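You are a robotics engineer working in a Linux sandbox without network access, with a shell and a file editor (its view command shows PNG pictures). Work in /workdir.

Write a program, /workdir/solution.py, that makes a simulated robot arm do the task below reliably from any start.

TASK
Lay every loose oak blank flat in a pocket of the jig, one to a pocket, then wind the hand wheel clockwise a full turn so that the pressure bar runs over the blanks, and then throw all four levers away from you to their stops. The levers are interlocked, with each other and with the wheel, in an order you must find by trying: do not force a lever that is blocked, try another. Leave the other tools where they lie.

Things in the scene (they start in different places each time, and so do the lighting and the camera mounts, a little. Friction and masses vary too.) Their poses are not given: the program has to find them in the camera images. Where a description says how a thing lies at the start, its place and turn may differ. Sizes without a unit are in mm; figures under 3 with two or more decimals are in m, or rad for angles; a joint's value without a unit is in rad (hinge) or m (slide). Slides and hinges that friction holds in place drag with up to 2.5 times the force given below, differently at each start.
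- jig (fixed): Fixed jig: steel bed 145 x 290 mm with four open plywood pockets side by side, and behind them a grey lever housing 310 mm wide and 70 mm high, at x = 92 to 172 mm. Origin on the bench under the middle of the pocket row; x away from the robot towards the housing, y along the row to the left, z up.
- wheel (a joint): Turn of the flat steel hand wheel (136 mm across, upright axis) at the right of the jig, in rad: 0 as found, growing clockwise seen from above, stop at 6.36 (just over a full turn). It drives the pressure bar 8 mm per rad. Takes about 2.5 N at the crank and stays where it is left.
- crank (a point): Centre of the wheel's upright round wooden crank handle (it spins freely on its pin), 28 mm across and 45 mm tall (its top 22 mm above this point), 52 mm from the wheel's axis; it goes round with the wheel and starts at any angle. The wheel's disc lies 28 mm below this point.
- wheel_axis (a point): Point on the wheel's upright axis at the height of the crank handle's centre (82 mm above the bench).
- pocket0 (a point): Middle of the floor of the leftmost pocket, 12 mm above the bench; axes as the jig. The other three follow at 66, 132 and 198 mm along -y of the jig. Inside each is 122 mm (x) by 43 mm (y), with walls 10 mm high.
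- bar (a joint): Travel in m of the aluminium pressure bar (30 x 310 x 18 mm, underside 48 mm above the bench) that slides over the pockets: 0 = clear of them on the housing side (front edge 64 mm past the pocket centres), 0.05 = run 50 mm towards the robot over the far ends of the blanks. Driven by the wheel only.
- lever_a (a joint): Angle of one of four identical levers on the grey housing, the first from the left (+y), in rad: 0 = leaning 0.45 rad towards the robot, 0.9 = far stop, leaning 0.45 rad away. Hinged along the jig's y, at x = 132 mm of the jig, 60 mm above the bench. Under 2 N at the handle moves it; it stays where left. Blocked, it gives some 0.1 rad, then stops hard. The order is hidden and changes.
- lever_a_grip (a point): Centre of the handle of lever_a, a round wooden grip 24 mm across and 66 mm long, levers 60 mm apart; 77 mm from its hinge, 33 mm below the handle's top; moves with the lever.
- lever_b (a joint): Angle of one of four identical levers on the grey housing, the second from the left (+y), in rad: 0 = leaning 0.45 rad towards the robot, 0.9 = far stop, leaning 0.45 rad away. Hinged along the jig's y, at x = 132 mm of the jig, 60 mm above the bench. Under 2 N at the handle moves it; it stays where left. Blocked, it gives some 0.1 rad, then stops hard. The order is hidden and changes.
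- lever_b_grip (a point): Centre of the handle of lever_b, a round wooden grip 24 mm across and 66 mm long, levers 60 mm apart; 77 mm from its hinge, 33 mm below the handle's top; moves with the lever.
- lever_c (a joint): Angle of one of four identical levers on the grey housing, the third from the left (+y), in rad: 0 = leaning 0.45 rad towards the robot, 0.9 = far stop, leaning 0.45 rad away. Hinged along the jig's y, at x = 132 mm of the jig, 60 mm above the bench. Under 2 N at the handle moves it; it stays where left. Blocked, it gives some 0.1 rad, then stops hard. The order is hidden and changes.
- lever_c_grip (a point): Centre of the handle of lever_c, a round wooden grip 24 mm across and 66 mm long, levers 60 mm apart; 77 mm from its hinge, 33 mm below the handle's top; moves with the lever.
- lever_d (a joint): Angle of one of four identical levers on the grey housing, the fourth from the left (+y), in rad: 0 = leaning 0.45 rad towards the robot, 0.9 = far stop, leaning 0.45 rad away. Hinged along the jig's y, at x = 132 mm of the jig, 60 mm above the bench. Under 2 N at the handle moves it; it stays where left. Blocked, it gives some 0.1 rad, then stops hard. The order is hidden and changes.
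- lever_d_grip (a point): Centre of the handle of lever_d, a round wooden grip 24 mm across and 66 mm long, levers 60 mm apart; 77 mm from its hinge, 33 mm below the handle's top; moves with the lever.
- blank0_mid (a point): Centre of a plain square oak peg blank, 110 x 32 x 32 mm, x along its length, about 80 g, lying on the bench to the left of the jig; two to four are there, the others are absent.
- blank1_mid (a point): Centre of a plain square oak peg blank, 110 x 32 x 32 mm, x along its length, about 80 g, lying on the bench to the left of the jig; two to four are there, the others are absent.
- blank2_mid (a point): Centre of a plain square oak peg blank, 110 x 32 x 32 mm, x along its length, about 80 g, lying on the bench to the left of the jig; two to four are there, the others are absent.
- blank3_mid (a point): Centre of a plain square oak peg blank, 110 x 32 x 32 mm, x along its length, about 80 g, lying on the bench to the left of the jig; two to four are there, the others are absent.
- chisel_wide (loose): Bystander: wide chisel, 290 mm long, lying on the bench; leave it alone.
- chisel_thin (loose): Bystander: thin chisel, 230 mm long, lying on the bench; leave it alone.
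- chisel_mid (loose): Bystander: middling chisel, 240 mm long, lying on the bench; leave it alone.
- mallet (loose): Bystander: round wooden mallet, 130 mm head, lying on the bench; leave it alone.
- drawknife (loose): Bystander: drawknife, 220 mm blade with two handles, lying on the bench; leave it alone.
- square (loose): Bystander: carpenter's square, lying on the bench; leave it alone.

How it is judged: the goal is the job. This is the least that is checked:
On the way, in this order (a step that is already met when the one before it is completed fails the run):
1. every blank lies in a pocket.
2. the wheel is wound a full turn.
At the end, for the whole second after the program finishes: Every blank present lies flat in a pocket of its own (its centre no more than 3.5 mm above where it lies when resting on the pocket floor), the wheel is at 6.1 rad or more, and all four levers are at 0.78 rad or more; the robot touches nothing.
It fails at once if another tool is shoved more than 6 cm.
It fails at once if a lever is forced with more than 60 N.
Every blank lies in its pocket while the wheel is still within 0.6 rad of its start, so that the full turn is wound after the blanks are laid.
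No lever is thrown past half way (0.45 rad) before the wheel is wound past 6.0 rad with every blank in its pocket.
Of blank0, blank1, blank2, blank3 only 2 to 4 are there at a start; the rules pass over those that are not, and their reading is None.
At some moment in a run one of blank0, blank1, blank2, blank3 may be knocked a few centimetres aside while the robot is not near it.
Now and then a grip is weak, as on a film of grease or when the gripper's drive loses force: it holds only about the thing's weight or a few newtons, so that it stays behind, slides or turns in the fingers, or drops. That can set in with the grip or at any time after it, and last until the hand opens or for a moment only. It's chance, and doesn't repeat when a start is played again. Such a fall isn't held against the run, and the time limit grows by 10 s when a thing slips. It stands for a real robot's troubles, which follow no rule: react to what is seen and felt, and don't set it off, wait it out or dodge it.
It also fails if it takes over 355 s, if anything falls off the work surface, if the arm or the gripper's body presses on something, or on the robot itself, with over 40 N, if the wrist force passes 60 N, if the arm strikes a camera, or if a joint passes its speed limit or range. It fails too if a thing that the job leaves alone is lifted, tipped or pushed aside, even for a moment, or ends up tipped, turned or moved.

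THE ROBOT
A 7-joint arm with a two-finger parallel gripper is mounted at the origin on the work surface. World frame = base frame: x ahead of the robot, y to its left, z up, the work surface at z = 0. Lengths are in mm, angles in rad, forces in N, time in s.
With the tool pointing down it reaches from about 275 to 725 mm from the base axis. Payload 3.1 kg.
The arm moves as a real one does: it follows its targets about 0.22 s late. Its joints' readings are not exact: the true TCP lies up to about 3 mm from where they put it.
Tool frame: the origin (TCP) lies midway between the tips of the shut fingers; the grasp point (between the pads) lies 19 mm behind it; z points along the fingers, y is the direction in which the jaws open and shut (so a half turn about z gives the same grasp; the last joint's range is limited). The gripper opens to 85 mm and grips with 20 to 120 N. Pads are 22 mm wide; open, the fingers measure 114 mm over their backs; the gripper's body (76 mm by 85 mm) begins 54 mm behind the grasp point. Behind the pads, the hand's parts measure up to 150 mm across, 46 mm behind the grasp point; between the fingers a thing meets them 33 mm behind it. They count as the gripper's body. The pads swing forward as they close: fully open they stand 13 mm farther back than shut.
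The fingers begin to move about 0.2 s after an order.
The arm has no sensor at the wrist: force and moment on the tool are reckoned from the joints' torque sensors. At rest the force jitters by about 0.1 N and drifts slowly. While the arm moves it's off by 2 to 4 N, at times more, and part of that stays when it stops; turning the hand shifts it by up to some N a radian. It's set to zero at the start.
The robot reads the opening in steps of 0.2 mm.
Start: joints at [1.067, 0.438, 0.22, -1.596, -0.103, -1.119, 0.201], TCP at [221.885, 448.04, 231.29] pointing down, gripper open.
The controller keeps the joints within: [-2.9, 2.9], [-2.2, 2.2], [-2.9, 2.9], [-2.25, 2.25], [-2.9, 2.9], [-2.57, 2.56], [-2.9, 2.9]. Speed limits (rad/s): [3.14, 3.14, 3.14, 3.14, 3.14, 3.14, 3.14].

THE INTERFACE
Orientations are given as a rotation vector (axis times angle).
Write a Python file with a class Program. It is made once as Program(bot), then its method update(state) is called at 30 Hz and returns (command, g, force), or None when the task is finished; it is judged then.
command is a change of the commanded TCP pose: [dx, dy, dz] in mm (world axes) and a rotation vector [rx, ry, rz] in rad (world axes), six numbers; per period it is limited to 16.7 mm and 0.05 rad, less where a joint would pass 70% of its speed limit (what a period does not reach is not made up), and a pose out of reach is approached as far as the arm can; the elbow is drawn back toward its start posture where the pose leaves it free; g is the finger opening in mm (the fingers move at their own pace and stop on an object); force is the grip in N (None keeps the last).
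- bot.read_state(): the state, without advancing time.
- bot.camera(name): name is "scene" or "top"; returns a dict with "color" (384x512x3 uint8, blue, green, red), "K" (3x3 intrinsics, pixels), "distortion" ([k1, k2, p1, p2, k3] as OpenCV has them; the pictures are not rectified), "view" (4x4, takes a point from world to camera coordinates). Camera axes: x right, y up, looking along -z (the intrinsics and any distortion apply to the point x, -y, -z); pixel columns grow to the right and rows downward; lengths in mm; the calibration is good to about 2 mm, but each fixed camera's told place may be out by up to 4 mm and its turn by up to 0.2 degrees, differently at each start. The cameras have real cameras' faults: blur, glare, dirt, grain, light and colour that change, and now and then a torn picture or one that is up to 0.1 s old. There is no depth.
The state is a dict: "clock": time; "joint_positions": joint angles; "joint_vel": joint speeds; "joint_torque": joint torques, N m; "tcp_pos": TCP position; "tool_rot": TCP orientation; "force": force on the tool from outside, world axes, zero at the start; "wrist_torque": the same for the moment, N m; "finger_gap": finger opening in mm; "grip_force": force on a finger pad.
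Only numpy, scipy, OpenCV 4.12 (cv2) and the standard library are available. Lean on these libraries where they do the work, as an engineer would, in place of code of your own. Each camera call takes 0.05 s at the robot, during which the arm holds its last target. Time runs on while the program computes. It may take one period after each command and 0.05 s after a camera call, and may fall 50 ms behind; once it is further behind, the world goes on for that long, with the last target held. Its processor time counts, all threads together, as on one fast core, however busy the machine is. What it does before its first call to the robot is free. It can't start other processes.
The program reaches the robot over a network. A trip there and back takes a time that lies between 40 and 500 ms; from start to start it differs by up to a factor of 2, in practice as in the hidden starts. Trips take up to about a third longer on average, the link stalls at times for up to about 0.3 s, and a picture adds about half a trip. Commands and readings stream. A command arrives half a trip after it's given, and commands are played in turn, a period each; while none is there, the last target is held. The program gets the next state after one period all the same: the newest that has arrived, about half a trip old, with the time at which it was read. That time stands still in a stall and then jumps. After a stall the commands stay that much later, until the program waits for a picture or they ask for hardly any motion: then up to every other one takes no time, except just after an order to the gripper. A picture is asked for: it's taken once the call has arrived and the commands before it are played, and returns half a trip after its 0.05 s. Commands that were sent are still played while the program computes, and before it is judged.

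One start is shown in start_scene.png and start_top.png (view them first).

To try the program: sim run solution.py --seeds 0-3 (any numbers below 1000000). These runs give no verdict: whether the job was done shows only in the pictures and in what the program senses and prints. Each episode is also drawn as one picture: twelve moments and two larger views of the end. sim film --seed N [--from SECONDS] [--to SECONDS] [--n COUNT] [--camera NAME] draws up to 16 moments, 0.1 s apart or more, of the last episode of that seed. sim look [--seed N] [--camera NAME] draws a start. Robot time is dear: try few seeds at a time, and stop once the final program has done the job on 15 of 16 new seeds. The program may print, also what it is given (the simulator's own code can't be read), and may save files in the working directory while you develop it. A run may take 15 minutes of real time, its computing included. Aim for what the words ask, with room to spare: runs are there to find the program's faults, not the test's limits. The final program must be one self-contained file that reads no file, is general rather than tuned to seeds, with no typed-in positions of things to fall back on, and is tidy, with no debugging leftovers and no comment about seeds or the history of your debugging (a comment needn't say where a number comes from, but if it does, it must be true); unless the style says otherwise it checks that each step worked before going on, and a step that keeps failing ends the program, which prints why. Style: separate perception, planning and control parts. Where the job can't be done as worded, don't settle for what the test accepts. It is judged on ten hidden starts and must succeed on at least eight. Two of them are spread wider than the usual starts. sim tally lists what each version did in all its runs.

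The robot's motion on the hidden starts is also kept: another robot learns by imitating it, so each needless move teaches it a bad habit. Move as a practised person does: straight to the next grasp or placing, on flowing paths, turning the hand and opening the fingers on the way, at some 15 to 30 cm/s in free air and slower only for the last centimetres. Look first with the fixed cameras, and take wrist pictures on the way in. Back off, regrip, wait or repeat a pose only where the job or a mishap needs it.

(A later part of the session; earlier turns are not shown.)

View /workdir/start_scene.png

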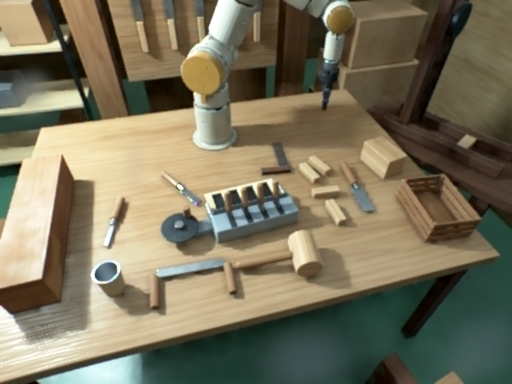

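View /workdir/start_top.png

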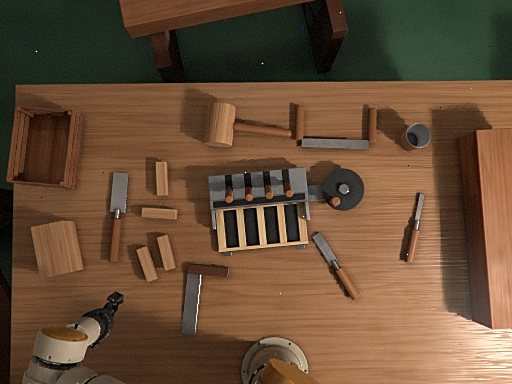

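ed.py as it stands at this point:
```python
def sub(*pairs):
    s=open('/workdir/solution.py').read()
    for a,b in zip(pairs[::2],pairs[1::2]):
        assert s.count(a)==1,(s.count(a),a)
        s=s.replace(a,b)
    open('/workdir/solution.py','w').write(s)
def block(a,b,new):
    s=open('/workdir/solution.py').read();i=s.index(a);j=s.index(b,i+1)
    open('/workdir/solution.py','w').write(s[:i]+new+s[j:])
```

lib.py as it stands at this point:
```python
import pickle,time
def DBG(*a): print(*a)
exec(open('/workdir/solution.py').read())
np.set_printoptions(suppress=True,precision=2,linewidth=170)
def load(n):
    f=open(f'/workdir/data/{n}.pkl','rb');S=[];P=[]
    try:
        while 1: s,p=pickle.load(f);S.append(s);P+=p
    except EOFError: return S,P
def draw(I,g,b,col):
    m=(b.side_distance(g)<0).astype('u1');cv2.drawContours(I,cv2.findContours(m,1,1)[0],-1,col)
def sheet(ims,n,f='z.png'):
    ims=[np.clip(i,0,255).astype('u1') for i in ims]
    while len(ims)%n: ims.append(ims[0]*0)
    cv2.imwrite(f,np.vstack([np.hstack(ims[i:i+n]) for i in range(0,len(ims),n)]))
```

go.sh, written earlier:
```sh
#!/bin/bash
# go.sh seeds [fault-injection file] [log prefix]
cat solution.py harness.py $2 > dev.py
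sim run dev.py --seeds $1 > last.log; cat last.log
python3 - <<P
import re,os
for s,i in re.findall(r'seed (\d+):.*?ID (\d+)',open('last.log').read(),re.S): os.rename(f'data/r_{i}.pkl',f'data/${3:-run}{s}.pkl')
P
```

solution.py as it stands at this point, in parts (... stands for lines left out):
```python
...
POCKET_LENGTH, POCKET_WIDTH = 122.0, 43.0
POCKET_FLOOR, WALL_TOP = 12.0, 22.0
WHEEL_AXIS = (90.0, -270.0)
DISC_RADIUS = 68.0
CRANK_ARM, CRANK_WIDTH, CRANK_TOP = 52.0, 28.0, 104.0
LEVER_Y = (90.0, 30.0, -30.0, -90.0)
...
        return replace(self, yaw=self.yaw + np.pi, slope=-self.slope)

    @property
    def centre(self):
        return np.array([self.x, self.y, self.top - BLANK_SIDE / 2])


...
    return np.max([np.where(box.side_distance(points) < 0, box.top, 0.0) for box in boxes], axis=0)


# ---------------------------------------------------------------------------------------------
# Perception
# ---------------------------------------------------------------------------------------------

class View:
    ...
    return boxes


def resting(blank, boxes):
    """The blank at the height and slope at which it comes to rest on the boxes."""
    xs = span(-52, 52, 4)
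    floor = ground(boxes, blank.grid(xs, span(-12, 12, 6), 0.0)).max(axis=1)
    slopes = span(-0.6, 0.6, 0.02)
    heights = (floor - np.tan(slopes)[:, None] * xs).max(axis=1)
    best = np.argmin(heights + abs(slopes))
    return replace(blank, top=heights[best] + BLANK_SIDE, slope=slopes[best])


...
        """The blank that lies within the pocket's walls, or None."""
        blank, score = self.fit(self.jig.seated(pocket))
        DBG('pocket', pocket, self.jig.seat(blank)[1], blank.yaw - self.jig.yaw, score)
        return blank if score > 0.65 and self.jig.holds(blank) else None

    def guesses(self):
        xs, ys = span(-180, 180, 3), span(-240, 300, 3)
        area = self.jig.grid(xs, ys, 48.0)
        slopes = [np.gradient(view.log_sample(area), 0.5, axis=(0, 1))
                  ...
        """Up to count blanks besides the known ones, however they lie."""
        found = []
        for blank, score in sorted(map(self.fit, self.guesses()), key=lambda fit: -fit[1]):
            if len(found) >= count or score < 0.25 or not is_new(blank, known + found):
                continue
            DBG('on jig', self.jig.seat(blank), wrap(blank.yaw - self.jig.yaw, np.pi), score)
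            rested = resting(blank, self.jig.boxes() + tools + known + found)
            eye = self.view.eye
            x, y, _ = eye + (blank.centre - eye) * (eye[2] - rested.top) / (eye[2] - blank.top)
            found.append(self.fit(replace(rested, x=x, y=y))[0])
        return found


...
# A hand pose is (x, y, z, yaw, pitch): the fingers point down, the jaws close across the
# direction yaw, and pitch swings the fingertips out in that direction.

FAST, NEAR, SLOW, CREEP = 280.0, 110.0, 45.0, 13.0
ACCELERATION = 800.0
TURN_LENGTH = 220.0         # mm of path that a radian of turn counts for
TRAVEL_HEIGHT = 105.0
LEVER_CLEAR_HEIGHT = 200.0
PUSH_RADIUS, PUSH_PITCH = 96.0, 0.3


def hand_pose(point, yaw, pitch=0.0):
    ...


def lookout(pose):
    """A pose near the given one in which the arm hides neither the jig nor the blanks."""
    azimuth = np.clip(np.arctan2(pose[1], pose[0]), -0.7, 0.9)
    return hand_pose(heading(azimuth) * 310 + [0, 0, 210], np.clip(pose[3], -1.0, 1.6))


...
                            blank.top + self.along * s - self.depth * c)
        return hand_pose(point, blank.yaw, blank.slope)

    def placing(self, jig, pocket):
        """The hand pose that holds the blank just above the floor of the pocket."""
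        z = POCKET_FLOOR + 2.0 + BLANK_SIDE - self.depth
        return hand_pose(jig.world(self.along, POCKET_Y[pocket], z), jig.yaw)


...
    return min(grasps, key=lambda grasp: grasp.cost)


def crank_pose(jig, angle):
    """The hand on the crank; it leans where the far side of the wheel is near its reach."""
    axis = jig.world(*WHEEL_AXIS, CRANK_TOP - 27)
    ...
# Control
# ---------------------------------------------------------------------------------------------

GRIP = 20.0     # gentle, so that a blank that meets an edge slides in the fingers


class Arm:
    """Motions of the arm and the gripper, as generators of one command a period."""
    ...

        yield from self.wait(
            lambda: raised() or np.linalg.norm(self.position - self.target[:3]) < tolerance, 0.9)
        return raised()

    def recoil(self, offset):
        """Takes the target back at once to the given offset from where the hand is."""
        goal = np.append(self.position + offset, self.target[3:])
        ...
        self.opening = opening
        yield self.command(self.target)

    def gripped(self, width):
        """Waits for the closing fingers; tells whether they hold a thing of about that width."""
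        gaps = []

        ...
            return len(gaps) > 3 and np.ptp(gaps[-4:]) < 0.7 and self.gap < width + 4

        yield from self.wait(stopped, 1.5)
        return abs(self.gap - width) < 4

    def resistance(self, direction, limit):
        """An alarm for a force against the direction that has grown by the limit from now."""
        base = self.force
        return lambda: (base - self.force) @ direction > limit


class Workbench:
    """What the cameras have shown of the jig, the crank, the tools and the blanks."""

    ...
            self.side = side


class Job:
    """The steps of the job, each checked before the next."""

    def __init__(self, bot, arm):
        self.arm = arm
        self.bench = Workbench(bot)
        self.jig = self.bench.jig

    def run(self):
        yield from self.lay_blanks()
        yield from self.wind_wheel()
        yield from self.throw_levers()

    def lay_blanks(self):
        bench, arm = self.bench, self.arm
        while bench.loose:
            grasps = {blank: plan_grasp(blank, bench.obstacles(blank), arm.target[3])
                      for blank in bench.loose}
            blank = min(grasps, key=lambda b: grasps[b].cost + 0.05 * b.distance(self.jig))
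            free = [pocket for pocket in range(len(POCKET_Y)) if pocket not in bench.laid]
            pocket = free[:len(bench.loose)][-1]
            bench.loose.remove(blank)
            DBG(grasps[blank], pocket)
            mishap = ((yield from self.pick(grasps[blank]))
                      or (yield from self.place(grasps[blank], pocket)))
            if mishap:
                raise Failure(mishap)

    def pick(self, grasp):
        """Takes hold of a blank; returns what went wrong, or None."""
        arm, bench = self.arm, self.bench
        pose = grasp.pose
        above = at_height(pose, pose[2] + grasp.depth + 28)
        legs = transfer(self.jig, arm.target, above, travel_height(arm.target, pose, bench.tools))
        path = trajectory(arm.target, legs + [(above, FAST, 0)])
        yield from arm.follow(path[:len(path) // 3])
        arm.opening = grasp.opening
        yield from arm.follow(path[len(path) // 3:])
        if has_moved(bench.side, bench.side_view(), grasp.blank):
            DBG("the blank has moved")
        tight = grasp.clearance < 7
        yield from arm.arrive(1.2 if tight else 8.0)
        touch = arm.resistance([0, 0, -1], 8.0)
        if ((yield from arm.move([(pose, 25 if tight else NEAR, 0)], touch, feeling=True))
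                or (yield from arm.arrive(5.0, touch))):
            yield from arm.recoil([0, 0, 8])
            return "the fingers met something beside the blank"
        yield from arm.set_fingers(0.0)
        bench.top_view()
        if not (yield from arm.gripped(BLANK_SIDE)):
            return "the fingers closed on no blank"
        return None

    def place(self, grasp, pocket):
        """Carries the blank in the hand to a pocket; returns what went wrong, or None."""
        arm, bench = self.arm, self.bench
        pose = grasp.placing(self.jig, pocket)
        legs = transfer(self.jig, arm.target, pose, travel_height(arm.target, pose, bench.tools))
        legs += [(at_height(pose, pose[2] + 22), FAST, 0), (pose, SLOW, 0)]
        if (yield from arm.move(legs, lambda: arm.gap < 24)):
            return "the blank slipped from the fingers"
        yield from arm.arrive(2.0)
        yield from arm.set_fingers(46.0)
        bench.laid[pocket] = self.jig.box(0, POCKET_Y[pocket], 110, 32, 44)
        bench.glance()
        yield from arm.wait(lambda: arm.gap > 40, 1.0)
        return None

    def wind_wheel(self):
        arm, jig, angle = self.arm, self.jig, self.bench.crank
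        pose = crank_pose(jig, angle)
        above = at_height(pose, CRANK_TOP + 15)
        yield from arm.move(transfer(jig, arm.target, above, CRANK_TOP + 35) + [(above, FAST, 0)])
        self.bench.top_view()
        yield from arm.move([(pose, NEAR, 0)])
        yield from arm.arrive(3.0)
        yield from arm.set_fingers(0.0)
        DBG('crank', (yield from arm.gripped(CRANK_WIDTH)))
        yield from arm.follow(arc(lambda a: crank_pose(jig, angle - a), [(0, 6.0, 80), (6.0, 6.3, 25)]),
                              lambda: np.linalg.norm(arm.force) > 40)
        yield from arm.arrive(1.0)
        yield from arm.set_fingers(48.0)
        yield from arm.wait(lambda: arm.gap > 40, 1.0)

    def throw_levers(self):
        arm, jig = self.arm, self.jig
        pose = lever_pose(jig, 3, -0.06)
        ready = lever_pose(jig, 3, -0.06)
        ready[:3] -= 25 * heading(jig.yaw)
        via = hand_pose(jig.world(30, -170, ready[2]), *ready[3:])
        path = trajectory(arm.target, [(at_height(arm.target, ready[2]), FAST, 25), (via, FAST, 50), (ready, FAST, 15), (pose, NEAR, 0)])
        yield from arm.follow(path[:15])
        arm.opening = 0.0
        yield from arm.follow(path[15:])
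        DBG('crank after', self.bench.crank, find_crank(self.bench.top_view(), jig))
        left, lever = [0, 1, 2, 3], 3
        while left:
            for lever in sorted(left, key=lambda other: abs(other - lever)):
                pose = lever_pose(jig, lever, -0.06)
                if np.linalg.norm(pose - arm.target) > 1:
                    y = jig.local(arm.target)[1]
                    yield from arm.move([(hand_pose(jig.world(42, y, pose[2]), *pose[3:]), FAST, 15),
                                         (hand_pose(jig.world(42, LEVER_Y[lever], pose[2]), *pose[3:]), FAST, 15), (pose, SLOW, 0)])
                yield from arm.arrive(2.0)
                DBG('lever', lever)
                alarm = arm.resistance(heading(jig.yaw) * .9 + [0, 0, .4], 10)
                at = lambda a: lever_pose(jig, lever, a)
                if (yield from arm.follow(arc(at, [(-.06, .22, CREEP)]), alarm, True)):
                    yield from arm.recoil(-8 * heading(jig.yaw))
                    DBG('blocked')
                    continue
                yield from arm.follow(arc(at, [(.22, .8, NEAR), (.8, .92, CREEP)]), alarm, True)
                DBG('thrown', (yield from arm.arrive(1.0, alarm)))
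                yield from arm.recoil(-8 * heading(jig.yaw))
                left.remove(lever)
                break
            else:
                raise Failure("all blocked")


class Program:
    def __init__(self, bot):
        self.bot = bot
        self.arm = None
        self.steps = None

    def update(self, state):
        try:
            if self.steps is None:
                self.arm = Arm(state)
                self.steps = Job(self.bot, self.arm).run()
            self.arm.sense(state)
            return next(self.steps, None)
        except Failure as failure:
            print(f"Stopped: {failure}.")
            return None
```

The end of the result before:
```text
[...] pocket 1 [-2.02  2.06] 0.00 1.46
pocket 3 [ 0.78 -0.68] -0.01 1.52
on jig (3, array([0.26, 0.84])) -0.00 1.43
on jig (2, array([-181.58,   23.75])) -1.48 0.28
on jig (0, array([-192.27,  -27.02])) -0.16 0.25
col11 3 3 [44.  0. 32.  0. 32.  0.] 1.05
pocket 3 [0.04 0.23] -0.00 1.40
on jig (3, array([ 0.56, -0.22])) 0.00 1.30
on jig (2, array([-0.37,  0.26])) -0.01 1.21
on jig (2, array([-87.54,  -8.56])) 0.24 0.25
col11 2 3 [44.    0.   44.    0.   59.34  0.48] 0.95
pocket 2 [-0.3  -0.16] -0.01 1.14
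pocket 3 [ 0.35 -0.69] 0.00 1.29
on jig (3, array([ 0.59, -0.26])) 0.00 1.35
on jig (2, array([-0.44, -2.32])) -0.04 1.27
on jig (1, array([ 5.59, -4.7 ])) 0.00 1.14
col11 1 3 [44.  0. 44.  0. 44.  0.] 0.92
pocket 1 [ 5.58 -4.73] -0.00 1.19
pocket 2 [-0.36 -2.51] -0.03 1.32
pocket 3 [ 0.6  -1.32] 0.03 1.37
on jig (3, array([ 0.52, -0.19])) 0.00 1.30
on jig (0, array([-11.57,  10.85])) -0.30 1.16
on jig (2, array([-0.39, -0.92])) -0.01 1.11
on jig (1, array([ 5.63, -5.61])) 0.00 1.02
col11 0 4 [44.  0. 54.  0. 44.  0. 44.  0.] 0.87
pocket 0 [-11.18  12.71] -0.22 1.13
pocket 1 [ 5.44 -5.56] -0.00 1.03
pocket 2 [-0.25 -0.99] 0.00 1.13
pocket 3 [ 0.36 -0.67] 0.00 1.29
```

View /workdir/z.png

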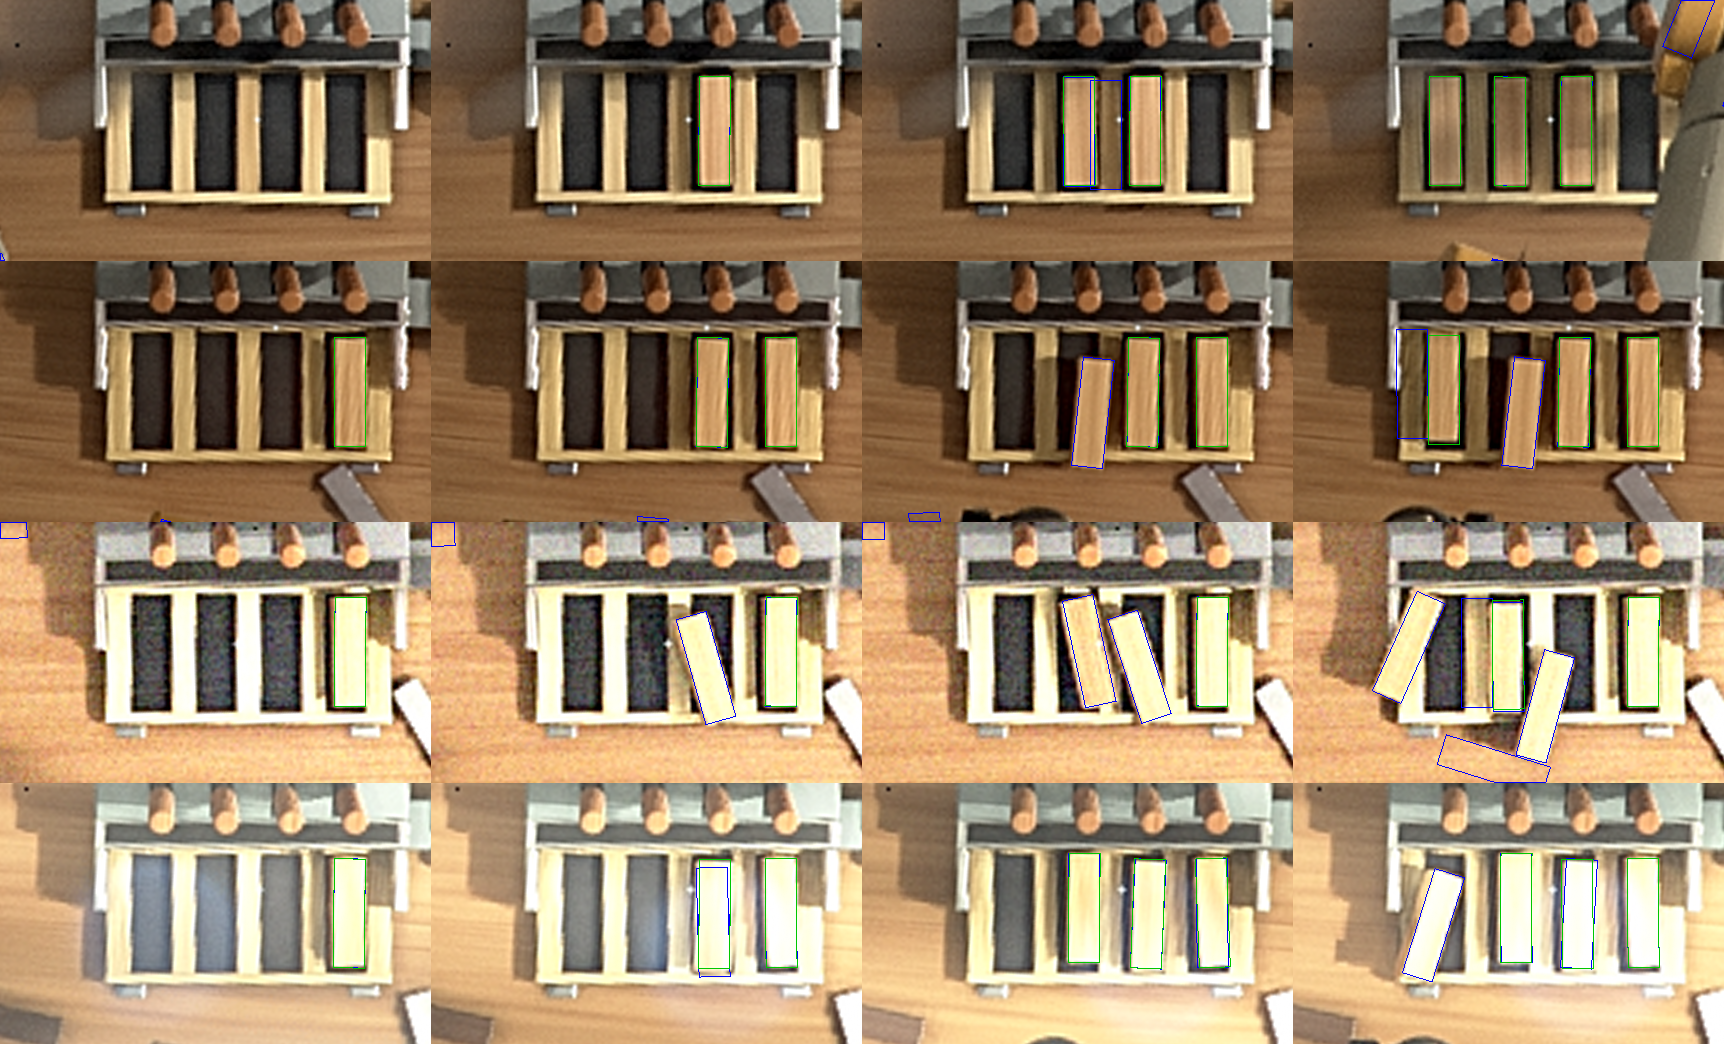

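```bash
cd /workdir; python3 - <<'E'
from ed import *
block('class Workbench:','class Program:','''class Job:
    """The steps of the job, each checked before the next."""

    def __init__(self, bench, arm):
        self.bench, self.arm, self.jig = bench, arm, bench.jig
        self.wound = 0.0

    def run(self):
        yield from self.lay_blanks()
        yield from self.wind_wheel()
        yield from self.throw_levers()
        print(f"Done: {len(self.bench.laid)} blanks laid, wheel wound {self.wound:.2f} rad, "
              "four levers thrown.")

    def travel(self, end, opening, height=0.0):
        """Takes the empty hand to a pose, setting the fingers on the way."""
        arm = self.arm
        height = max(height, travel_height(arm.target, end, self.bench.things()))
        path = trajectory(arm.target,
                          transfer(self.jig, arm.target, end, height) + [(end, FAST, 0)])
        lifted = int(np.argmax(path[:, 2] > path[:, 2].max() - 3))
        yield from arm.follow(path[:lifted])
        arm.opening = opening
        yield from arm.follow(path[lifted:])

    # Blanks

    def lay_blanks(self):
        """Ends with the hand above the crank and every blank seen in its pocket."""
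        bench, arm = self.bench, self.arm
        mishaps = 0
        while True:
            try:
                if bench.loose:
                    yield from self.lay_next()
                    continue
                yield from self.go_to_crank()
                bench.check_pockets(arm.target, final=True)
                return
            except Mishap as mishap:
                mishaps += 1
                if mishaps > 8:
                    raise Failure(f"laying the blanks keeps failing: {mishap}") from None
                print(f"Looking again: {mishap}.")
                yield from self.travel(lookout(arm.target), arm.opening, CRANK_TOP + 35)
                yield from arm.arrive(20.0)
                bench.survey()

    def lay_next(self):
        bench = self.bench
        blank, grasp, pocket = plan_next(bench, self.arm.target[3])
        DBG('plan', self.jig.local(blank.centre), grasp.blank.yaw, blank.top, blank.slope, (grasp.along, grasp.across, grasp.depth, grasp.opening), grasp.clearance, pocket)
        yield from self.pick(grasp)
        yield from self.place(grasp, pocket)
        bench.note_laid(blank, pocket)
        bench.glance(self.arm.target)
        yield from self.arm.let_go(RELEASE_OPENING)

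    def lower_around(self, pose, speed, thing):
        """Lowers the open fingers around a thing."""
        arm = self.arm
        touch = arm.resistance([0, 0, -1], 9.0)
        if ((yield from arm.move([(pose, speed, 0)], touch, feeling=speed < NEAR))
                or (yield from arm.arrive(5.0, touch))):
            yield from arm.recoil([0, 0, 10])
            raise Mishap(f"the fingers met something on the way down to the {thing}")

    def pick(self, grasp):
        arm, bench, pose = self.arm, self.bench, grasp.pose
        yield from self.travel(at_height(pose, pose[2] + grasp.depth + 28), grasp.opening)
        bench.check_unmoved(grasp.blank)
        tight = grasp.clearance < 7 or grasp.blank.top > BLANK_SIDE + 1
        yield from arm.arrive(1.5 if tight else 10.0)
        yield from self.lower_around(pose, CREEP if tight else NEAR, "blank")
        yield from arm.set_fingers(0.0)
        try:
            bench.check_pockets(arm.target)
            if not (yield from arm.gripped(BLANK_SIDE, grasp.opening)):
                raise Mishap("the fingers closed on no blank")
        except Mishap:
            yield from arm.let_go(grasp.opening)
            raise

    def place(self, grasp, pocket):
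        """Carries the blank to the pocket and orders the fingers open."""
        arm = self.arm
        pose = grasp.placing(self.jig, pocket, arm.position)
        height = max(travel_height(arm.target, pose, self.bench.things()), arm.target[2] + 45)
        legs = transfer(self.jig, arm.target, pose, height)
        legs += [(at_height(pose, pose[2] + 22), FAST, 0), (pose, SLOW, 0)]
        touch = arm.resistance([0, 0, -1], 14.0, base=np.zeros(3))

        def alarm():
            if arm.gap < BLANK_SIDE - 6:
                return "the blank slipped from the fingers"
            landing = np.linalg.norm(arm.target[:2] - pose[:2]) < 0.1
            return landing and touch() and "the blank touched down too early"

        trouble = (yield from arm.move(legs, alarm)) or (yield from arm.arrive(2.0, alarm))
        if trouble:
            arm.opening = RELEASE_OPENING
            if touch():
                yield from arm.recoil([0, 0, 2])
            yield from arm.let_go(RELEASE_OPENING)
            raise Mishap(trouble)
        yield from arm.set_fingers(RELEASE_OPENING)

    # Wheel

    def crank_at(self, wound):
        return crank_pose(self.jig, self.bench.crank - wound)

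    def go_to_crank(self):
        above = at_height(self.crank_at(self.wound), CRANK_TOP + 15)
        yield from self.travel(above, CRANK_OPENING, CRANK_TOP + 35)

    def wind_wheel(self):
        """Starts above the crank; ends before the first lever with the full turn seen."""
        arm = self.arm
        for attempt in range(5):
            if attempt:
                yield from self.go_to_crank()
            try:
                yield from self.turn_crank()
                aside, opening = lever_standoff(self.jig, 0), 0.0
            except Mishap as mishap:
                print(f"Looking again: {mishap}.")
                aside = hand_pose(self.jig.world(10, 0, CRANK_TOP + 35), *arm.target[3:])
                opening = CRANK_OPENING
            yield from arm.let_go(CRANK_WIDTH + 12)
            yield from self.travel(aside, opening, aside[2])
            self.wound = self.bench.wheel_turn(near=self.wound)
            DBG('wound', self.wound)
            if self.wound > 2 * np.pi - 0.06:
                return
        raise Failure(f"the wheel does not go past {self.wound:.2f} rad")

    def turn_crank(self):
        arm, goal = self.arm, WHEEL_STOP - 0.03
        yield from arm.arrive(10.0)
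        yield from self.lower_around(self.crank_at(self.wound), NEAR, "crank")
        free = arm.force
        yield from arm.set_fingers(0.0)
        if not (yield from arm.gripped(CRANK_WIDTH, CRANK_OPENING)):
            raise Mishap("the fingers closed on no crank")
        axis = self.jig.world(*WHEEL_AXIS, 0.0)
        last_bit = max(self.wound, goal - 0.25)
        path = arc(self.crank_at, [(self.wound, last_bit, WINDING), (last_bit, goal, 30.0)])
        give = np.zeros(5)
        for pose in path:
            x, y, _ = arm.position - axis
            direction = np.arctan2(y, x)
            self.wound += wrap(self.bench.crank - direction - self.wound)
            load = arm.force - free
            if abs(arm.gap - CRANK_WIDTH) > 5:
                raise Mishap("the crank slipped from the fingers")
            if np.hypot(*load[:2]) > 30:
                arm.opening = CRANK_WIDTH + 12
                yield from arm.recoil(0.0)
                raise Mishap("the crank binds")
            # The crank can only go round: give way to it outwards and upwards.
            if not arm.stale:
                for way, deadband, gain in ((heading(direction), 5, 0.25), (np.eye(3)[2], 5, 0.03)):
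                    push = load @ way
                    give[:3] += way * (push - np.clip(push, -deadband, deadband)) * gain * PERIOD
            yield arm.command(pose + give)
        yield from arm.arrive(2.5)

    # Levers

    def throw_levers(self):
        arm = self.arm
        waiting, lever = list(range(len(LEVER_Y))), 0
        while waiting:
            untried = waiting * 2
            while True:
                if not untried:
                    yield from self.leave_lever()
                    raise Failure(f"the {len(waiting)} levers that are left all stay blocked")
                last = lever
                lever = min(untried, key=lambda other: (-untried.count(other), abs(other - last)))
                untried.remove(lever)
                yield from arm.move([(lever_standoff(self.jig, last), FAST, 15),
                                     (lever_standoff(self.jig, lever), FAST, 15),
                                     (lever_pose(self.jig, lever, PUSH_START), NEAR, 0)])
                if (yield from self.try_lever(lever)):
                    waiting.remove(lever)
                    break
        yield from self.leave_lever()

    def try_lever(self, lever):
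        """Feels whether the lever is free, and if so pushes it to its stop; tells if it is there."""
        arm, jig = self.arm, self.jig
        yield from arm.arrive(6.0)
        free = arm.force
        most = [0]

        def resists():
            angle = lever_angle(jig, arm.position)
            f = (free - arm.force) @ lever_direction(jig, angle)
            if angle < .8: most[0] = max(most[0], f)
            return f > (11.0 if angle < 0.22 or angle > 0.82 else 16.0)

        path = arc(lambda angle: lever_pose(jig, lever, angle),
                   [(PUSH_START, 0.3, CREEP), (0.3, LEVER_STOP - 0.06, 150.0),
                    (LEVER_STOP - 0.06, LEVER_STOP + 0.06, CREEP)])
        if not (yield from arm.follow(path, resists, feeling=True)):
            yield from arm.arrive(2.0, resists)
        angle = lever_angle(jig, arm.position)
        DBG('lever', lever, angle, most[0], resists())
        yield from arm.recoil(-8 * lever_direction(jig, angle))
        return angle > LEVER_STOP - 0.06

    def leave_lever(self):
        back = np.append(-20 * heading(self.jig.yaw) + [0, 0, 20], [0, 0])
        yield from self.arm.move([(self.arm.target + back, FAST, 0)])
        yield from self.arm.arrive(4.0)


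''')
sub('''# ---------------------------------------------------------------------------------------------
# Planning''','''def arm_may_hide(view, hand, blank):
    """Whether the line of sight to the blank passes near the upright plane that the arm is in."""
    ends = blank.world(np.array([-50.0, 50.0]), 0.0, blank.top)
    shares = span(100, 700, 100)[:, None, None] / view.eye[2]
    sight = ends + shares * (view.eye - ends)
    arm = Box(hand[0] / 2, hand[1] / 2, np.arctan2(hand[1], hand[0]), np.hypot(*hand[:2]))
    return arm.side_distance(sight).min() < 130


class Workbench:
    """What the cameras have shown of the jig, the crank, the tools and the blanks."""

    def __init__(self, bot):
        self.bot = bot
        for _ in range(3):
            self.shift = np.zeros(3)
            view = self.top_view(3)
            view.shift = self.shift = find_camera_shift(view)
            self.jig = find_jig(view)
            self.loose = find_bench_blanks(view, self.jig) if self.jig else []
            self.crank = find_crank(view, self.jig) if self.jig else None
            if self.loose and self.crank is not None:
                break
        else:
            raise Failure("the top camera does not show the jig, its crank and the blanks")
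        self.empty = view
        self.side_views = [self.side_view()]    # of the loose blanks as they are known to lie
        self.tools = find_tools(view, self.jig, self.loose)
        self.laid = {}                          # blanks by pocket
        self.unchecked = set()                  # pockets whose blanks have not been seen yet

    def top_view(self, shots=1):
        return View([self.bot.camera("top") for _ in range(shots)], self.shift)

    def side_view(self):
        return View([self.bot.camera("scene")])

    def things(self):
        return self.tools + self.loose + list(self.laid.values())

    def note_laid(self, blank, pocket):
        self.loose.remove(blank)
        self.laid[pocket] = self.jig.seated(pocket)
        self.unchecked.add(pocket)

    def glance(self, hand):
        """Follows a loose blank that has been knocked aside, if the arm does not hide it."""
        if not self.loose:
            return
        side, view = self.side_view(), self.top_view()
        seen = find_bench_blanks(view, self.jig)
        gone = [blank for blank in self.loose if not any(map(blank.lies_like, seen))]
        come = [blank for blank in seen if not any(map(blank.lies_like, self.loose))]
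        DBG('glance', len(seen), len(gone), len(come))
        for blank in come:
            former = min(gone, key=blank.distance, default=None)
            if former and former.distance(blank) < 100:
                DBG('knocked', former.distance(blank))
                gone.remove(former)
                self.loose[self.loose.index(former)] = blank
                self.side_views = []
        if not gone or not self.side_views:
            self.side_views.append(side)

    def check_unmoved(self, blank):
        for _ in range(2):
            view = self.side_view()
            if not all(has_moved(before, view, blank) for before in self.side_views):
                return
        raise Mishap("the blank is no longer where it was")

    def check_pockets(self, hand, final=False):
        """Checks the laid blanks that are in sight; finally all, and that none is left over."""
        if not self.laid:
            return
        for _ in range(2):
            view = self.top_view()
            inspection = JigInspection(view, self.empty, self.jig)
            unseen = {pocket for pocket in self.laid if not inspection.blank_in(pocket)}
            self.unchecked &= unseen
            if (final and self.unchecked
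                    or not all(arm_may_hide(view, hand, self.laid[pocket]) for pocket in unseen)):
                trouble = "a blank is not seen in its pocket"
            elif final and len(self.laid) < len(POCKET_Y) and not all(
                    arm_may_hide(view, hand, blank) for blank in find_bench_blanks(view, self.jig)):
                trouble = "there is another blank on the bench"
            else:
                return
        raise Mishap(trouble)

    def survey(self):
        """Finds all the blanks anew, with the arm out of the way."""
        count = len(self.loose) + len(self.laid)
        for _ in range(3):
            self.side_views = [self.side_view()]
            view = self.top_view(3)
            inspection = JigInspection(view, self.empty, self.jig)
            laid = {}
            for pocket in range(len(POCKET_Y)):
                blank = inspection.blank_in(pocket)
                if blank and (pocket in self.laid or inspection.clear_of_walls(blank)):
                    laid[pocket] = blank
            loose = find_bench_blanks(view, self.jig)[:len(POCKET_Y) - len(laid)]
            loose = [settle(view, blank, self.jig.boxes() + self.tools) for blank in loose]
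            missing = count - len(laid) - len(loose)
            if missing > 0:
                loose += inspection.search(missing, loose + list(laid.values()), self.tools)
            if len(laid) + len(loose) >= count:
                self.laid, self.loose, self.unchecked = laid, loose, set()
                return
        raise Failure("a blank is lost from sight")

    def wheel_turn(self, near):
        """The wheel's turn since the start, given it to within half a turn."""
        for shots in (1, 3, 3):
            crank = find_crank(self.top_view(shots), self.jig)
            if crank is not None:
                turn = near + wrap(self.crank - crank - near)
                if shots > 1 or abs(turn - near) < 0.08:
                    return turn
        raise Failure("the crank is lost from sight")


# ---------------------------------------------------------------------------------------------
# Planning''',
'''def wrap(''','''class Mishap(Exception):
    """Something went wrong that another look and another try may put right."""


def wrap(''',
'''    @property
    def centre(self):''','''    def lies_like(self, other):
        return self.distance(other) < 3 and abs(wrap(self.yaw - other.yaw, np.pi)) < 0.06

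    @property
    def centre(self):''',
'''def resting(blank, boxes):
    """The blank at the height and slope at which it comes to rest on the boxes."""''','''def settle(view, blank, boxes):
    """The seen blank, moved along the line of sight to where it rests on the boxes."""''',
'''    return replace(blank, top=heights[best] + BLANK_SIDE, slope=slopes[best])''','''    top, eye = heights[best] + BLANK_SIDE, view.eye
    x, y, _ = eye + (blank.centre - eye) * (eye[2] - top) / (eye[2] - blank.top)
    return replace(blank, x=x, y=y, top=top, slope=slopes[best])''',
'''            rested = resting(blank, self.jig.boxes() + tools + known + found)
            eye = self.view.eye
            x, y, _ = eye + (blank.centre - eye) * (eye[2] - rested.top) / (eye[2] - blank.top)
            found.append(self.fit(replace(rested, x=x, y=y))[0])
''','''            blank = settle(self.view, blank, self.jig.boxes() + tools + known + found)
            found.append(self.fit(blank)[0])
''','score < 0.25','score < 0.55','score > 0.65','score > 0.75','span(-180, 180, 3)','span(-150, 180, 3)',
'''    def guesses(self):
''','''    def clear_of_walls(self, blank):
        """Whether dark floor shows all round the blank, so that it cannot lean on a wall."""
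        inside, outside = outline_colours(self.view, blank, 2.5)
        return (inside - outside)[..., 2].mean(axis=1).min() > 0.3

    def guesses(self):
        """Rough poses of blanks, from a coarse form of the score."""
''',
'''    def placing(self, jig, pocket):
        """The hand pose that holds the blank just above the floor of the pocket."""
''','''    def placing(self, jig, pocket, taken_at):
        """The hand pose that holds the blank just above the floor of the pocket."""
        along = self.along + (taken_at - self.pose[:3]) @ heading(self.blank.yaw)
''','jig.world(self.along, POCKET_Y','jig.world(along, POCKET_Y',
'''def crank_pose(''','''def plan_next(bench, hand_yaw):
    """The next blank, its grasp and its pocket.

    Easy blanks and those near the jig go first. The pockets fill towards the left, so that no
    blank is carried over another.
    """
    jig = bench.jig
    obstacles = jig.boxes() + bench.things()
    grasps = {blank: plan_grasp(blank, [box for box in obstacles if box is not blank], hand_yaw)
              for blank in bench.loose}
    blank = min(grasps, key=lambda b: grasps[b].cost + 0.05 * b.distance(jig) - 10 * b.top)
    others = [other for other in bench.loose if other is not blank]
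    free = [pocket for pocket in range(len(POCKET_Y)) if pocket not in bench.laid]

    def is_open(pocket):
        spine = jig.world(span(-55, 55, 10), POCKET_Y[pocket], 0.0)
        return all(other.side_distance(spine).min() > 40 for other in others)

    pockets = list(filter(is_open, free)) or free
    return blank, grasps[blank], pockets[:len(bench.loose)][-1]


def crank_pose(''',
'''def arc(''','''def lever_standoff(jig, lever):
    """The hand before a lever, far enough back to pass along the row."""
    return lever_pose(jig, lever, PUSH_START) - np.append(18 * heading(jig.yaw), [0, 0])


def lever_angle(jig, position):
    """The angle to which a hand at the position has pushed a lever."""
    x = jig.local(position)[0] + PAD_WIDTH / 2 * np.cos(PUSH_PITCH) - HINGE_X
    z = position[2] + PAD_WIDTH / 2 * np.sin(PUSH_PITCH) - HINGE_Z
    return LEVER_LEAN + np.arctan2(x, z) + np.arctan2(HANDLE_RADIUS, PUSH_RADIUS)


def lever_direction(jig, angle):
    """The direction in which a lever's handle moves at the angle."""
    return np.cos(angle - LEVER_LEAN) * heading(jig.yaw) - [0, 0, np.sin(angle - LEVER_LEAN)]


def arc(''',
'FAST, NEAR, SLOW, CREEP = 280.0, 110.0, 45.0, 13.0','FAST, NEAR, WINDING, SLOW, CREEP = 280.0, 110.0, 85.0, 45.0, 20.0',
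'PUSH_RADIUS, PUSH_PITCH = 96.0, 0.3','PUSH_RADIUS, PUSH_PITCH = 96.0, 0.3\nPUSH_START = -0.04          # lever angle at which a push begins, just short of the handle',
'DISC_RADIUS = 68.0','DISC_RADIUS, WHEEL_STOP = 68.0, 6.36',
'slides in the fingers\n','slides in the fingers\nRELEASE_OPENING, CRANK_OPENING = 46.0, 52.0\n',
'''    """A pose near the given one in which the arm hides neither the jig nor the blanks."""
    azimuth = np.clip(np.arctan2(pose[1], pose[0]), -0.7, 0.9)
    return hand_pose(heading(azimuth) * 310 + [0, 0, 210]''','''    """A pose near the given one in which the arm hides neither the jig nor the blanks."""
    azimuth = np.clip(np.arctan2(pose[1], pose[0]), 0.75, 0.95)
    return hand_pose(heading(azimuth) * 340 + [0, 0, 150]''',
'''        return raised()

''','''        still = np.abs(self.state["joint_vel"]).max() < 0.02
        short = np.linalg.norm(self.position - self.target[:3]) > max(tolerance, 4.0)
        if still and short and not raised() and np.linalg.norm(self.force) < 20:
            # The controller has dropped the part of the motion that was out of reach.
            DBG('RESYNC', self.position - self.target[:3])
            self.target = np.append(self.position, self.target[3:])
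        return raised()

''',
'''    def gripped(self, width):
        """Waits for the closing fingers; tells whether they hold a thing of about that width."""''','''    def let_go(self, opening):
        yield from self.set_fingers(opening)
        yield from self.wait(lambda: self.gap > opening - 5 or self.gap < 20, 1.0)

    def gripped(self, width, opening):
        """Waits for the fingers to close from the opening; tells if they hold a thing that wide."""''',
'return abs(self.gap - width) < 4','return width - 4 < self.gap < opening - 4',
'''    def resistance(self, direction, limit):
        """An alarm for a force against the direction that has grown by the limit from now."""
        base = self.force
''','''    def resistance(self, direction, limit, base=None):
        """An alarm for a force against the direction, counted from the base or from now."""
        base = self.force if base is None else base
''','Job(self.bot, self.arm)','Job(Workbench(self.bot), self.arm)')
E
cat > pk.py <<'E'
from lib import *
import sys
for n in sys.argv[1:]:
    S,P=load(n);d={}
    for s,t,g,k in S:
        k=next((w for w in('pick','place','turn_crank','try_lever') if w in k),k.split('/')[0]);d[k]=max(d.get(k,(0,0)),(round(np.linalg.norm(s['force'])),round(s['clock'],1)))
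    print(n,d,np.abs([s[0]['joint_positions'] for s in S]).max(0))
E
./go.sh 19,24,27,3 | grep -v -e printed -e ID; python3 pk.py run{3,19,24,27}
```

```text
seed 19: ran (85.88 s, 0.63 s of it while the program computed)
  peaks (forces smoothed over 0.04 s; joint_speed as a share of its limit): {'wrist_N': 43.2, 'joint_speed': 0.39}
    0.0 plan ((-65.68), (308.96)) -0.89 32.0 0.0 (0.0, 0.0, 18.0, 56.0) 12.0 3
    3.3 moved? 0.99 0.99
    8.3 glance 3 0 0
    8.8 plan ((112.54), (358.34)) 1.41 32.0 0.0 (0.0, 0.0, 18.0, 56.0) 12.0 2
    11.6 moved? 0.96 0.96
    12.7 pocket 3 [0.8  0.13] -0.00 1.46
    16.6 glance 2 1 1
    16.6 knocked 36.18
    17.1 plan ((4.74), (452.32)) 0.58 32.0 0.0 (0.0, 0.0, 18.0, 56.0) 12.0 1
    19.8 moved? 0.43 0.59
    19.8 moved? 0.35 0.54
    Looking again: the blank is no longer where it was.
    22.4 pocket 0 [-1.79  1.67] 0.00 -0.69
    22.4 pocket 1 [-2.19  2.7 ] 0.03 -0.64
    22.4 pocket 2 [0.44 0.6 ] 0.00 1.57
    22.4 pocket 3 [0.78 0.22] -0.00 1.46
    22.4 plan ((4.69), (452.26)) 0.58 32.00 5.55e-16 (0.0, 0.0, 18.0, 56.0) 12.0 1
    25.2 moved? 0.94 0.94
    26.4 pocket 2 [0.52 0.59] 0.00 1.57
    26.4 pocket 3 [0.87 0.21] -0.00 1.46
    Looking again: the blank slipped from the fingers.
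    29.5 pocket 0 [-1.43  1.87] 0.00 -0.71
    29.5 pocket 1 [-2.54  1.39] -0.00 -0.58
    29.5 pocket 2 [0.43 0.58] 0.00 1.57
    29.5 pocket 3 [0.78 0.22] -0.00 1.45
    29.5 plan ((2.02), (452.13)) 0.60 32.00 5.55e-16 (0.0, 0.0, 18.0, 56.0) 12.0 1
    32.3 moved? 0.94 0.94
    33.4 pocket 2 [0.57 0.5 ] -0.00 1.57
    33.4 pocket 3 [0.87 0.16] -0.00 1.46
    37.3 glance 1 0 0
    37.8 plan ((-197.36), (519.13)) -1.34 32.00 5.55e-16 (0.0, 0.0, 18.0, 56.0) 12.0 0
    40.6 moved? 0.98 0.98
    41.7 pocket 2 [0.44 0.67] -7.50e-05 1.57
    41.7 pocket 3 [0.78 0.22] -0.00 1.46
    41.7 pocket 1 [-0.1   0.93] -0.00 1.60
    48.7 pocket 2 [0.4 0.6] -0.00 1.36
    48.7 pocket 3 [ 0.85 -0.05] -0.00 0.96
    48.7 pocket 1 [-0.07  0.98] -0.00 1.47
    48.7 pocket 0 [1.4  0.07] 0.00 1.42
    58.5 wound 6.27
    61.5 lever 0 0.11 14.64 True
    66.1 lever 1 0.93 5.24 True
    70.8 lever 0 0.93 3.90 True
    74.3 lever 2 0.08 11.46 True
    79.0 lever 3 0.93 5.64 True
    83.7 lever 2 0.93 3.56 True
    Done: 4 blanks laid, wheel wound 6.27 rad, four levers thrown.
seed 24: stopped at 17.17 s: the force at the wrist passed 60 N (17.17 s, 0.31 s of it while the program computed)
  peaks (forces smoothed over 0.04 s; joint_speed as a share of its limit): {'wrist_N': 60.47, 'joint_speed': 0.47}
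    0.0 plan ((-26.63), (312.96)) -0.77 32.0 0.0 (0.0, 0.0, 18.0, 56.0) 12.0 2
    3.5 moved? 0.98 0.98
    8.7 glance 2 0 0
    9.4 plan ((86.36), (431.93)) -1.43 32.0 0.0 (0.0, 0.0, 18.0, 56.0) 12.0 1
    12.1 moved? 0.82 0.82
    13.3 pocket 2 [ 1.41 -0.34] 0.00 1.60
seed 27: ran (77.35 s, 0.54 s of it while the program computed)
  peaks (forces smoothed over 0.04 s; joint_speed as a share of its limit): {'wrist_N': 32.01, 'joint_speed': 0.52}
    0.0 plan ((10.32), (259.67)) 0.85 32.0 0.0 (0.0, 0.0, 18.0, 56.0) 12.0 3
    3.2 moved? 0.94 0.94
    8.1 glance 3 0 0
    8.6 plan ((-135.78), (222.98)) -1.58 32.0 0.0 (0.0, 0.0, 18.0, 56.0) 12.0 2
    10.8 moved? 0.94 0.94
    11.9 pocket 3 [0.63 0.7 ] -0.01 1.72
    Looking again: the blank slipped from the fingers.
    14.7 pocket 0 [-14.98   4.87] 0.01 -0.77
    14.7 pocket 1 [-15.18   3.57] 0.06 -0.75
    14.7 pocket 2 [-10.75   2.99] 0.04 -0.72
    14.7 pocket 3 [0.64 0.69] -0.01 1.72
    14.7 plan ((-137.06), (224.83)) -1.63 32.00 5.55e-16 (0.0, 0.0, 18.0, 56.0) 12.0 2
    17.1 moved? 0.96 0.96
    18.3 pocket 3 [0.63 0.72] -0.00 1.72
    22.1 glance 2 0 0
    22.6 plan ((-153.39), (343.20)) 0.48 32.00 5.55e-16 (0.0, 0.0, 18.0, 56.0) 12.0 1
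    25.0 moved? 0.97 0.97
    26.2 pocket 3 [0.65 0.84] -0.01 1.72
    26.2 pocket 2 [0.65 0.46] -0.00 1.69
    29.8 glance 1 0 0
    30.3 plan ((-40.87), (387.86)) 0.24 32.00 5.55e-16 (6.0, -4.5, 18.0, 56.0) 7.5 0
    32.6 moved? 0.74 0.74
    33.7 pocket 3 [0.64 0.76] -0.01 1.72
    33.7 pocket 2 [0.61 0.49] -0.00 1.69
    33.7 pocket 1 [-0.48 -0.21] 0.00 1.58
    39.9 pocket 3 [0.62 0.77] -0.01 0.90
    39.9 pocket 2 [2.16 0.47] -0.00 1.42
    39.9 pocket 1 [-0.2  -0.22] 0.00 1.46
    39.9 pocket 0 [ 0.54 -0.34] -0.00 1.58
    49.0 wound 6.28
    51.6 lever 0 0.07 11.40 True
    54.0 lever 1 0.07 11.15 True
    58.3 lever 2 0.92 4.84 True
    61.2 lever 1 0.09 11.48 True
    65.5 lever 0 0.92 4.07 True
    70.3 lever 1 0.92 3.24 True
    75.2 lever 3 0.92 4.39 True
    Done: 4 blanks laid, wheel wound 6.29 rad, four levers thrown.
seed 3: ran (58.03 s, 0.37 s of it while the program computed)
  peaks (forces smoothed over 0.04 s; joint_speed as a share of its limit): {'wrist_N': 42.14, 'joint_speed': 0.3}
    0.0 plan ((-51.00), (392.14)) 0.76 32.0 0.0 (0.0, 0.0, 18.0, 56.0) 12.0 1
    2.5 moved? 0.99 0.99
    7.3 glance 1 0 0
    7.9 plan ((124.49), (403.32)) 0.51 32.0 0.0 (0.0, 0.0, 18.0, 56.0) 12.0 0
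    10.3 moved? 0.85 0.85
    11.4 pocket 1 [-0.89  0.63] -0.00 1.73
    17.9 pocket 1 [-0.8   0.63] -0.00 1.65
    17.9 pocket 0 [-0.68  0.06] -0.00 1.63
    27.0 wound 6.31
    29.7 lever 0 0.08 11.77 True
    32.3 lever 1 0.06 11.49 True
    34.9 lever 2 0.07 11.87 True
    39.2 lever 3 0.91 3.41 True
    42.2 lever 2 0.07 11.34 True
    46.4 lever 1 0.91 6.01 True
    51.0 lever 0 0.91 4.79 True
    55.8 lever 2 0.91 4.55 True
    Done: 2 blanks laid, wheel wound 6.31 rad, four levers thrown.
seed 3 drawn, picture: /workdir/pics/film_44_3.png
seed 19 drawn, picture: /workdir/pics/film_44_19.png
seed 24 drawn, picture: /workdir/pics/film_44_24.png
seed 27 drawn, picture: /workdir/pics/film_44_27.png
4 run
run3 {'pick': (19, 4.0), 'place': (12, 4.5), 'lay_blanks': (6, 16.1), 'turn_crank': (46, 23.2), 'wind_wheel': (30, 24.5), 'throw_levers': (42, 56.0), 'try_lever': (28, 55.8), '': (4, 56.6)} [1.07 1.01 0.34 2.17 0.34 1.19 0.5 ]
run19 {'pick': (22, 42.2), 'place': (21, 42.4), 'lay_blanks': (6, 21.8), 'turn_crank': (43, 51.4), 'wind_wheel': (17, 55.8), 'throw_levers': (29, 61.8), 'try_lever': (25, 61.5), '': (3, 84.5)} [1.07 1.14 0.7  2.17 0.61 1.31 2.38]
run24 {'pick': (21, 13.8), 'place': (9, 17.1), 'lay_blanks': (8, 8.7)} [1.07 1.03 0.3  1.99 0.28 1.12 2.24]
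run27 {'pick': (22, 19.0), 'place': (26, 19.3), 'lay_blanks': (9, 13.4), 'turn_crank': (32, 45.5), 'wind_wheel': (12, 46.5), 'throw_levers': (32, 75.3), 'try_lever': (23, 61.3), '': (4, 75.9)} [1.07 1.14 0.5  2.16 0.47 1.29 2.41]
```

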